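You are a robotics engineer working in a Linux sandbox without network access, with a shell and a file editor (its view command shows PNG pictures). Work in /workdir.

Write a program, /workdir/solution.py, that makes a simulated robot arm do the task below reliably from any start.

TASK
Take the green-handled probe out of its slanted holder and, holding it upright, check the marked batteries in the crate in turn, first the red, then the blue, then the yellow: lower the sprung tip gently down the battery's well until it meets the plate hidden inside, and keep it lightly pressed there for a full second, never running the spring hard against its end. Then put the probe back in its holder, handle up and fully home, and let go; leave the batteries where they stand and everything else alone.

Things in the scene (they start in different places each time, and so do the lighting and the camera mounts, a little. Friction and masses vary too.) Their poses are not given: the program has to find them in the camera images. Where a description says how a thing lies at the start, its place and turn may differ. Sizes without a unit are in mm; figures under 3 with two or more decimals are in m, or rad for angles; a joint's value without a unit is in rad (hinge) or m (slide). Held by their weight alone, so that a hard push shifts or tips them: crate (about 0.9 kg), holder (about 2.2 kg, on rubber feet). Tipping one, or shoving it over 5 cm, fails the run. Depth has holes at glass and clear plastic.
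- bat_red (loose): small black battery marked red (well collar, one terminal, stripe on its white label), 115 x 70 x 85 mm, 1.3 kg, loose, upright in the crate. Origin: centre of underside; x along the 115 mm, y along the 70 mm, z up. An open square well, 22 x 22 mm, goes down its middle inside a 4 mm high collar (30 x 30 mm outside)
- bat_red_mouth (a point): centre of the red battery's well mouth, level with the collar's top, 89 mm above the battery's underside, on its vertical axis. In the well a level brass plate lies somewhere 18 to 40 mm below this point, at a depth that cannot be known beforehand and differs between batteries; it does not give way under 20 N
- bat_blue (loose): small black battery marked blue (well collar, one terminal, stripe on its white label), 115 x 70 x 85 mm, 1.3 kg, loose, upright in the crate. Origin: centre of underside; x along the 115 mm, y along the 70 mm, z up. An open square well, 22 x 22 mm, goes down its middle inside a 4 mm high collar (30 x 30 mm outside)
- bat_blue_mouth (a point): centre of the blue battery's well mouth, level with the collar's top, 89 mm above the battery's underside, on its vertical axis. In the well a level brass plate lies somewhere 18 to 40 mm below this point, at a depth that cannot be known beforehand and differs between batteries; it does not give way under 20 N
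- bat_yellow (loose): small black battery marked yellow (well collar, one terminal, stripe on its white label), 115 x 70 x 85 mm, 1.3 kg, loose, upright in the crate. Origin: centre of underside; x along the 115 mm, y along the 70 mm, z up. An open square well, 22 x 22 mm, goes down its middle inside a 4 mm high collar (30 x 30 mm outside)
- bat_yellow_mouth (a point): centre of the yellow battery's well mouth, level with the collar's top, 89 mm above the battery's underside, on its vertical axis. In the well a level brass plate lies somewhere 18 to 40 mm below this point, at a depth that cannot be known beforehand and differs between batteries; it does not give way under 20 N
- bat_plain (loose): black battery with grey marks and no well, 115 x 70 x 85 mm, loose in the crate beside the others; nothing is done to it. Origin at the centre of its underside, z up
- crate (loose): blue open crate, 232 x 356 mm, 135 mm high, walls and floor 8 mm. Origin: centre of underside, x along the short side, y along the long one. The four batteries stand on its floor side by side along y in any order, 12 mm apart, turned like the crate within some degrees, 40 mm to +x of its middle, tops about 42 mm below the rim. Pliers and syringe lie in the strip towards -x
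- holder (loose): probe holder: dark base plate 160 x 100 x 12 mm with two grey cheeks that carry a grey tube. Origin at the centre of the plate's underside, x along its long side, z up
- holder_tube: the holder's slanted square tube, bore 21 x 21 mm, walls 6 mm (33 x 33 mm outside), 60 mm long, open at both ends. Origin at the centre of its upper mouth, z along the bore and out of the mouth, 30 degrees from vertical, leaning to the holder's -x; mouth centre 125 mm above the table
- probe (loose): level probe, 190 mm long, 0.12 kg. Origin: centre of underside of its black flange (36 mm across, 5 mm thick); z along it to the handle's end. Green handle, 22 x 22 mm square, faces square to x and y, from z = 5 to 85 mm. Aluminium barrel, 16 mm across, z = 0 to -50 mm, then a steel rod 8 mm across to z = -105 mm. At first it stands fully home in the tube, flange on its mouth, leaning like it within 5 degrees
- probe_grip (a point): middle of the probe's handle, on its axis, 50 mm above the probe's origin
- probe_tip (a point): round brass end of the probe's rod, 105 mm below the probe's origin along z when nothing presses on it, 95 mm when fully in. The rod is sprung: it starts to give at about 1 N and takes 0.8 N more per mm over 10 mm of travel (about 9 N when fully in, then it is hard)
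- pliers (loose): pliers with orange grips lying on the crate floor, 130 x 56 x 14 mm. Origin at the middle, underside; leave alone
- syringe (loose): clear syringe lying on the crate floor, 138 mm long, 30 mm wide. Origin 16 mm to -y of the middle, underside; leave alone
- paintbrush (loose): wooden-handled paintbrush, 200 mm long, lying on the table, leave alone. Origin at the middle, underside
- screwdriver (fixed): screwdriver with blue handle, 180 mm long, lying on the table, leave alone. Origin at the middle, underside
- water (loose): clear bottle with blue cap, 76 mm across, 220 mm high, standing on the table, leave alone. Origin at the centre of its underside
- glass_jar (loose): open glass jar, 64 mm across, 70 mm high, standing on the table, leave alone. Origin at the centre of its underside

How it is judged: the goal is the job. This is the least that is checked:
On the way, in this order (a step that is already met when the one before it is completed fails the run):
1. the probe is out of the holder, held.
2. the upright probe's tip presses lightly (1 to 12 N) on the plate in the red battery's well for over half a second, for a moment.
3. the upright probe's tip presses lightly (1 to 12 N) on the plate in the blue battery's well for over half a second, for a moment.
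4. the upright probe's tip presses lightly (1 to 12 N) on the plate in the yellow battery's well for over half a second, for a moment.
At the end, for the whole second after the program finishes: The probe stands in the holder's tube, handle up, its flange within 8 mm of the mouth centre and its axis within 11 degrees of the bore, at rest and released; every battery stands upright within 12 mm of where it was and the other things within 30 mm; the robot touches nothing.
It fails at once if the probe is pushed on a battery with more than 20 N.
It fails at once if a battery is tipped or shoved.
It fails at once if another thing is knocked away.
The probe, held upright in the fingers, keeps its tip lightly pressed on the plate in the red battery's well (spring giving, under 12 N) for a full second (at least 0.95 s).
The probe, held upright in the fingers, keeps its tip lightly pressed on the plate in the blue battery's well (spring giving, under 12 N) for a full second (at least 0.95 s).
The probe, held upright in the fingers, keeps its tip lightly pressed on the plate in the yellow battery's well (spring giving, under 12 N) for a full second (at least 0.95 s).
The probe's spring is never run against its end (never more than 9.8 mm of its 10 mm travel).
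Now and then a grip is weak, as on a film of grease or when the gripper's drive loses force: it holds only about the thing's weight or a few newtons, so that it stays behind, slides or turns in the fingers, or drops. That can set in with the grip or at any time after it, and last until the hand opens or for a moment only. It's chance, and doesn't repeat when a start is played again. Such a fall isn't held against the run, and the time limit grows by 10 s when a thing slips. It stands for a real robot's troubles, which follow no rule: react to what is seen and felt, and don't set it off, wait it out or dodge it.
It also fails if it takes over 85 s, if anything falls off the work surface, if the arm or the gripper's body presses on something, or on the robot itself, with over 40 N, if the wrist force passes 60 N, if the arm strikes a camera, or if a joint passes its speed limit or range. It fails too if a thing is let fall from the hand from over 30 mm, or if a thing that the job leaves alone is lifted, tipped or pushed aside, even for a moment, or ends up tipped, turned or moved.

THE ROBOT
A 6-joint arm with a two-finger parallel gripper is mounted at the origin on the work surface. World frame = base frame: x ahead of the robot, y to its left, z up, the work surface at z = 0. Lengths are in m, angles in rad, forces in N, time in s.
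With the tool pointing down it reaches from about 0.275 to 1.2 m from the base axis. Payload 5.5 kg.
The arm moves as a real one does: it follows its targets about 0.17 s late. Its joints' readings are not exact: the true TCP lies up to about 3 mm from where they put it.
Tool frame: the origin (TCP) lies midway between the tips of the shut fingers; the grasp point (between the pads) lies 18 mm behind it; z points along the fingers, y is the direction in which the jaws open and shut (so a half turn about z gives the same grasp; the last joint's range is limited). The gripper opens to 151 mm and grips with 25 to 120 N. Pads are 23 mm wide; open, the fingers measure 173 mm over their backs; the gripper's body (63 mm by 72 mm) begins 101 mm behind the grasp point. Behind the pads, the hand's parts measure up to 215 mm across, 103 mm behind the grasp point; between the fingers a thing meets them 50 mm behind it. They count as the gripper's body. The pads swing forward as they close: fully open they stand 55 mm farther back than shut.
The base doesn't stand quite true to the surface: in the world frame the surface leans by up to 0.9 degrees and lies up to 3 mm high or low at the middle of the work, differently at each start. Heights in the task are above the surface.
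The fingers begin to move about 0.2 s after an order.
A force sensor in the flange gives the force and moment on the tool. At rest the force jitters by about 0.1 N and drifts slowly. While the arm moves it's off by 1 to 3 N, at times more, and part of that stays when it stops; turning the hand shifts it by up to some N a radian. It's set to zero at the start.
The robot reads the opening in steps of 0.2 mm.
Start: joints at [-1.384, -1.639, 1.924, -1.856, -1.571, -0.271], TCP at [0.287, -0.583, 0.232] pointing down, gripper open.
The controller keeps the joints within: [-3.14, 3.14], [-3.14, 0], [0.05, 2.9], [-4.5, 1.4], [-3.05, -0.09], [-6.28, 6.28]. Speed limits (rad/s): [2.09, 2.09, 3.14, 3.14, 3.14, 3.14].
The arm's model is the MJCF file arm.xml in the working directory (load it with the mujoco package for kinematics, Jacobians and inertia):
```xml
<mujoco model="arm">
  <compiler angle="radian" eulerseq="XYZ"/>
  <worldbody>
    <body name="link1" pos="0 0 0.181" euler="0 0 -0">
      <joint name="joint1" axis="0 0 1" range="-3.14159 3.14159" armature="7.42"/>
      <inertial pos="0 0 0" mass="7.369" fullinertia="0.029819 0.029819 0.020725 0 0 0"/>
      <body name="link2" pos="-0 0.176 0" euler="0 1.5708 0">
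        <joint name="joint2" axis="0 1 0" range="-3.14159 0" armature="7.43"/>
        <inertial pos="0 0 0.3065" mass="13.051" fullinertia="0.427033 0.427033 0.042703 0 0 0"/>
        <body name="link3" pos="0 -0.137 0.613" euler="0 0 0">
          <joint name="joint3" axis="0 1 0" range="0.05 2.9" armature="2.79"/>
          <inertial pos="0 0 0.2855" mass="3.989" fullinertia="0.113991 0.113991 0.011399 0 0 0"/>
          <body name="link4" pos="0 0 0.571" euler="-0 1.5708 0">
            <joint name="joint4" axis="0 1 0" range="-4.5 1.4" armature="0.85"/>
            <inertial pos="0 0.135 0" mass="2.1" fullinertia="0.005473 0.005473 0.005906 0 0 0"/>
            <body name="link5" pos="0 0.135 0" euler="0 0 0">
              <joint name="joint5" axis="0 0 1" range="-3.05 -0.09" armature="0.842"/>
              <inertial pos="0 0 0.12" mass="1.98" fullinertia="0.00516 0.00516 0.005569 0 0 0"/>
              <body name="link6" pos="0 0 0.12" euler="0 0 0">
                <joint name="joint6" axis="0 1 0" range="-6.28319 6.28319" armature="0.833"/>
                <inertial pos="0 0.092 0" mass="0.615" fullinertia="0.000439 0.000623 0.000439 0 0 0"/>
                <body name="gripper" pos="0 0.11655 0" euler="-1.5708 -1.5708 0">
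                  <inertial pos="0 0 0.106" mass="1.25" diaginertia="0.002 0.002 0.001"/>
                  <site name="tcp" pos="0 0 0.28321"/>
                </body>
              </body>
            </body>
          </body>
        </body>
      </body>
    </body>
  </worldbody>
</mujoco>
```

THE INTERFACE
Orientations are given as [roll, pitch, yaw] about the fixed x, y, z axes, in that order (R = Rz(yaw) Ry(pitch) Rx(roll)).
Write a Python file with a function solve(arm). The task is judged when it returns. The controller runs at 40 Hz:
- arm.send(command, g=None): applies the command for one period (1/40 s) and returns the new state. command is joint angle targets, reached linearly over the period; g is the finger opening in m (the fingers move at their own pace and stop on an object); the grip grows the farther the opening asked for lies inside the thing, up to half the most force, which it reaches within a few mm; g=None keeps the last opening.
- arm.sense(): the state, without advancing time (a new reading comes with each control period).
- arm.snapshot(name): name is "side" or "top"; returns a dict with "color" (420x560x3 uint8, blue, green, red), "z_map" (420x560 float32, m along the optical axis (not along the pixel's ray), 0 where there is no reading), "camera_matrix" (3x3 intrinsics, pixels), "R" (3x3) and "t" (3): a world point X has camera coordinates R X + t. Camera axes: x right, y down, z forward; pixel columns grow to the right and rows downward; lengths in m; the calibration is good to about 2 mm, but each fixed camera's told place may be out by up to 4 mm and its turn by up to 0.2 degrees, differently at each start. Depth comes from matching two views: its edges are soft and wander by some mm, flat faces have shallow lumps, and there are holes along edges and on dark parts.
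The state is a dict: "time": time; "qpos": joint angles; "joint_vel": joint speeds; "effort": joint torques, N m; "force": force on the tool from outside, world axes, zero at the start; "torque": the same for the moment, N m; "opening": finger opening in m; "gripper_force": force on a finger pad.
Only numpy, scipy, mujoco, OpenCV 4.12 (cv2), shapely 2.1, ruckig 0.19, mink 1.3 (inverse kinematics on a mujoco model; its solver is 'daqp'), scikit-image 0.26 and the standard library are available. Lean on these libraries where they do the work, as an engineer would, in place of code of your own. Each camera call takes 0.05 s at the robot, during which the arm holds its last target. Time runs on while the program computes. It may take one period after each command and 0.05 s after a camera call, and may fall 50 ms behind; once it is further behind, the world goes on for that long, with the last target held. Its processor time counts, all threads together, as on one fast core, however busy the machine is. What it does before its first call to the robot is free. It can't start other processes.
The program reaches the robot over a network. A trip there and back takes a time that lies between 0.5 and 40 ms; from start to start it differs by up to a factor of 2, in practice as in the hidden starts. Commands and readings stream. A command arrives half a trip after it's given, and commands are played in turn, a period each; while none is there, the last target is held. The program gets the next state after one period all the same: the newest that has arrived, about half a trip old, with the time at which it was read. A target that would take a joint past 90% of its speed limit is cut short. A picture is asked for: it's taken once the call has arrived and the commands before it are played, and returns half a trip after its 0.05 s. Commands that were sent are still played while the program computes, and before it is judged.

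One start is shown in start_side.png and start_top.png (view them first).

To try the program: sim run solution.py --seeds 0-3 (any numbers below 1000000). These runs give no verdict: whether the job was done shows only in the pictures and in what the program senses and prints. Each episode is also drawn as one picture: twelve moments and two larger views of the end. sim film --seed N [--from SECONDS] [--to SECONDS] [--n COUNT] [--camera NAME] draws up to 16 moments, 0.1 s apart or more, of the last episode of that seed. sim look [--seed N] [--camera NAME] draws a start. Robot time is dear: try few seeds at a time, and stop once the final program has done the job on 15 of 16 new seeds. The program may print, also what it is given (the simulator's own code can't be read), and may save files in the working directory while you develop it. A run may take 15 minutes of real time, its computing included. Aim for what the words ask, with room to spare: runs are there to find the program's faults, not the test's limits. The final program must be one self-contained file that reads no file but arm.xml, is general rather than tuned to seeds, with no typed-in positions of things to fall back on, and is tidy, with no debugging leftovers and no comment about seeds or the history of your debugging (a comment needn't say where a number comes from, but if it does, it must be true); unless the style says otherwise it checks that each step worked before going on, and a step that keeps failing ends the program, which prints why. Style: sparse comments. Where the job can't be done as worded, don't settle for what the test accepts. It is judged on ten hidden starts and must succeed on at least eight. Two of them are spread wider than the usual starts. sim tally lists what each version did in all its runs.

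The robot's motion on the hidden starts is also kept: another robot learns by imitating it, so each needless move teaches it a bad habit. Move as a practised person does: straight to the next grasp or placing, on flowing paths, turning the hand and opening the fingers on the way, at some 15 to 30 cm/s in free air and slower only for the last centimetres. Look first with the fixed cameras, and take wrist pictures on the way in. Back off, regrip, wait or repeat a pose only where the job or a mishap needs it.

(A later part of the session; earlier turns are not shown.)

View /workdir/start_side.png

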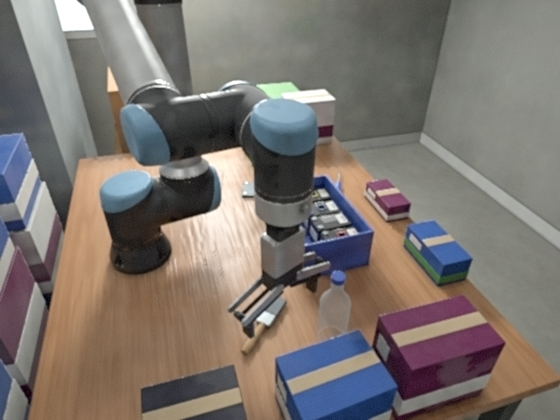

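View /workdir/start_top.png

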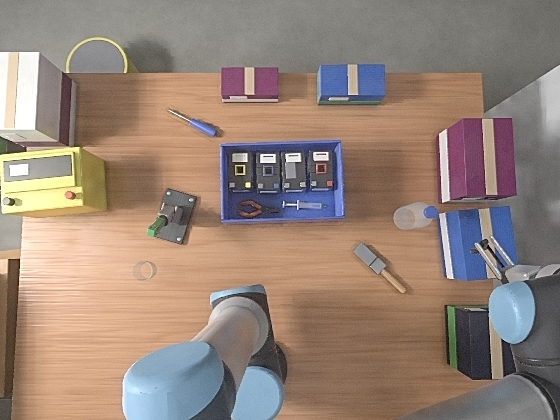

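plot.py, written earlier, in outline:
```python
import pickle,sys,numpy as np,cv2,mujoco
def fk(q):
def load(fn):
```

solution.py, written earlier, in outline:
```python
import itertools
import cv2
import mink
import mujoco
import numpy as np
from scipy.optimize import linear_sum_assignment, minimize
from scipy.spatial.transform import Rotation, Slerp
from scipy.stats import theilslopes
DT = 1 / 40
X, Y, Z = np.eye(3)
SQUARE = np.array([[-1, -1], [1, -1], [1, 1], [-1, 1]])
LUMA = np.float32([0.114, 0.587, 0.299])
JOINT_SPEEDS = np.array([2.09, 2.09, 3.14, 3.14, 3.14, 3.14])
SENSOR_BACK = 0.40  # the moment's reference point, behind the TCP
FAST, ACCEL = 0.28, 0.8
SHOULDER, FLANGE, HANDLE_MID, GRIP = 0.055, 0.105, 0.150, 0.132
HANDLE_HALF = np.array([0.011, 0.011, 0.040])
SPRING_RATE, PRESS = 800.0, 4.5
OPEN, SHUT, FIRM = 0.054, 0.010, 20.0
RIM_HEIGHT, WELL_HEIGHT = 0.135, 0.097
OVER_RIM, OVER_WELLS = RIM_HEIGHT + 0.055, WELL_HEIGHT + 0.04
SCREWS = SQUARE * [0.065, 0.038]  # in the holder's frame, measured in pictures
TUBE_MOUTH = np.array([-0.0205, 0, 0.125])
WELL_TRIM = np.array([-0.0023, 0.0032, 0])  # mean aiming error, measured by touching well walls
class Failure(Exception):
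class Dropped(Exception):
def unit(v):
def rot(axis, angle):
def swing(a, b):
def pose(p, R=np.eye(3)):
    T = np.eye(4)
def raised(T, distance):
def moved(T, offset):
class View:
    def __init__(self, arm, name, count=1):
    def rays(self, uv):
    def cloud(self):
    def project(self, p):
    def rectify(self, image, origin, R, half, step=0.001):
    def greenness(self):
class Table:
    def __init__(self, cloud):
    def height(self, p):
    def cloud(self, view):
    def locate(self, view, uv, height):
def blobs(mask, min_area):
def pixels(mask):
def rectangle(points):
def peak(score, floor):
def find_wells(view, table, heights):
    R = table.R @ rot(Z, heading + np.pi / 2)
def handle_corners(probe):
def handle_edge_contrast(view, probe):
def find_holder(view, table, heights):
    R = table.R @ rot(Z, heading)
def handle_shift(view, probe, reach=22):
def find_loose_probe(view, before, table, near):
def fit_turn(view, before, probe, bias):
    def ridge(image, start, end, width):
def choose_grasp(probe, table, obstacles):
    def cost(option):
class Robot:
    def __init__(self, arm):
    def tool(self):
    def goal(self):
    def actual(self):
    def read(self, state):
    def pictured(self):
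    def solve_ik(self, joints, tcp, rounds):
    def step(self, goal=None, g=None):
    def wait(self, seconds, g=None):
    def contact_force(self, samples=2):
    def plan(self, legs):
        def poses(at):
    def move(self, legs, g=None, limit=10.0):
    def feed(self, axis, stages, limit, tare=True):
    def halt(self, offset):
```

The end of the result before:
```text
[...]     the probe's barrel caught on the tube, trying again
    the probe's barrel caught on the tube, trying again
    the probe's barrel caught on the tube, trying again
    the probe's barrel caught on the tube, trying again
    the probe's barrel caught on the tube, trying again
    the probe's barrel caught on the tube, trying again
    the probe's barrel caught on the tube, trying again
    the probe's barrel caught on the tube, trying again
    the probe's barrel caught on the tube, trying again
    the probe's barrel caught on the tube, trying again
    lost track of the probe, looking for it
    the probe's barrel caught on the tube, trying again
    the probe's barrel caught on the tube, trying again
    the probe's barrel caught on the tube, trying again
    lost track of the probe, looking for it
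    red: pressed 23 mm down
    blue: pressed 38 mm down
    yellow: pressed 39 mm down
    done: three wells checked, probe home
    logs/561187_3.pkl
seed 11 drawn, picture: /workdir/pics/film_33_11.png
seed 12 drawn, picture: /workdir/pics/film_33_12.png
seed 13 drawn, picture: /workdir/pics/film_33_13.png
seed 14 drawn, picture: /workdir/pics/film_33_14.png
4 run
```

View /workdir/pics/film_33_14.png

```bash
cd /workdir; python plot.py logs/495285_1.pkl 8 46; cp a.png c.png; python plot.py logs/561187_3.pkl 20 70; cat > turn.py <<'E'
from plot import *
import solution as S
class A:
    def __init__(s,x): s.x=list(x)
    def snapshot(s,n): return s.x.pop(0)
ims=[]
for fn in sys.argv[1:]:
    L=load(fn);sh=L['shots'];home=L['meta']['home'];b=L['meta']['bias']
    for k in range(3,len(sh)-1):
        if sh[k][0]==sh[k+1][0]=='side' and sh[k][1]==sh[k+1][1]:
            v=S.View(A([sh[k][2],sh[k+1][2]]),'side',2);p=S.raised(home,.145)
            j=max(j for j in range(k) if sh[j][0]=='top');bg=S.View(A([sh[j-2][2]]),'side')
            f=S.fit_turn(v,bg,p,b);d=np.linalg.inv(S.raised(p,.15))@S.raised(f,.15);print(fn,d[0,3]*1e3,np.degrees(d[0,2]))
            c=v.project(S.raised(p,.07)[:3,3]).round();im=cv2.resize(cv2.getRectSubPix(v.color,(81,81),tuple(c)),None,fx=6,fy=6,interpolation=cv2.INTER_CUBIC).clip(0,255).astype(np.uint8)
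            for P,col in((p,(255,255,0)),(f,(255,0,255))):
              for l in(0,.055,.105,.19):cv2.circle(im,tuple(((v.project(S.raised(P,l)[:3,3])+b-c+40.5)*6).astype(int).tolist()),2,col,-1)
            cv2.circle(im,tuple(((v.project(S.raised(home,.105)[:3,3])+b-c+40.5)*6).astype(int).tolist()),2,(0,0,255),-1)
            ims.append(im)
ims+=[ims[0]*0]*(-len(ims)%3)
cv2.imwrite('b.png',np.vstack([np.hstack(ims[i:i+3]) for i in range(0,len(ims),3)]))
E
python turn.py logs/*
```

View /workdir/b.png

View /workdir/c.png

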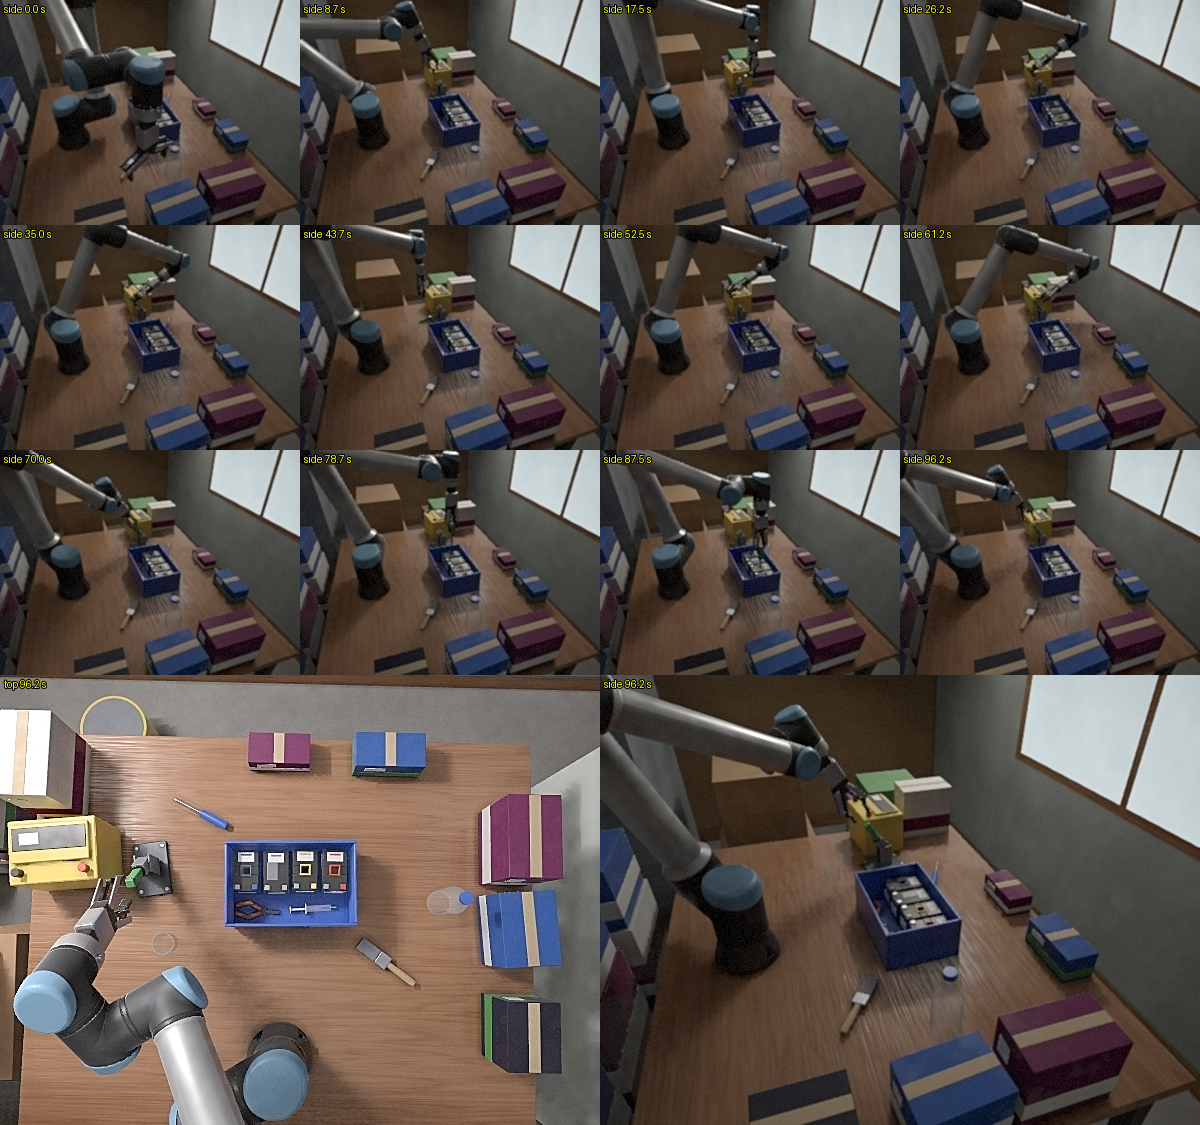

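```text
logs/221791_0.pkl 8.999999999999897 -19.59631072102032
logs/221791_0.pkl -3.000000000000058 -1.9995938681840335
logs/316329_2.pkl -8.999999999999925 19.596310721020334
logs/316329_2.pkl 7.500000000000062 7.647409791307875e-15
logs/495285_1.pkl -7.500000000000007 19.596310721020323
logs/495285_1.pkl 8.999999999999952 8.963034617192045
logs/561187_3.pkl 9.000000000000007 -19.59631072102033
logs/561187_3.pkl -3.0000000000000027 2.0274889342433076e-15
logs/561187_3.pkl -3.0000000000000027 -17.705369575502395
logs/561187_3.pkl -1.5000000000000568 3.9967515392535162
```

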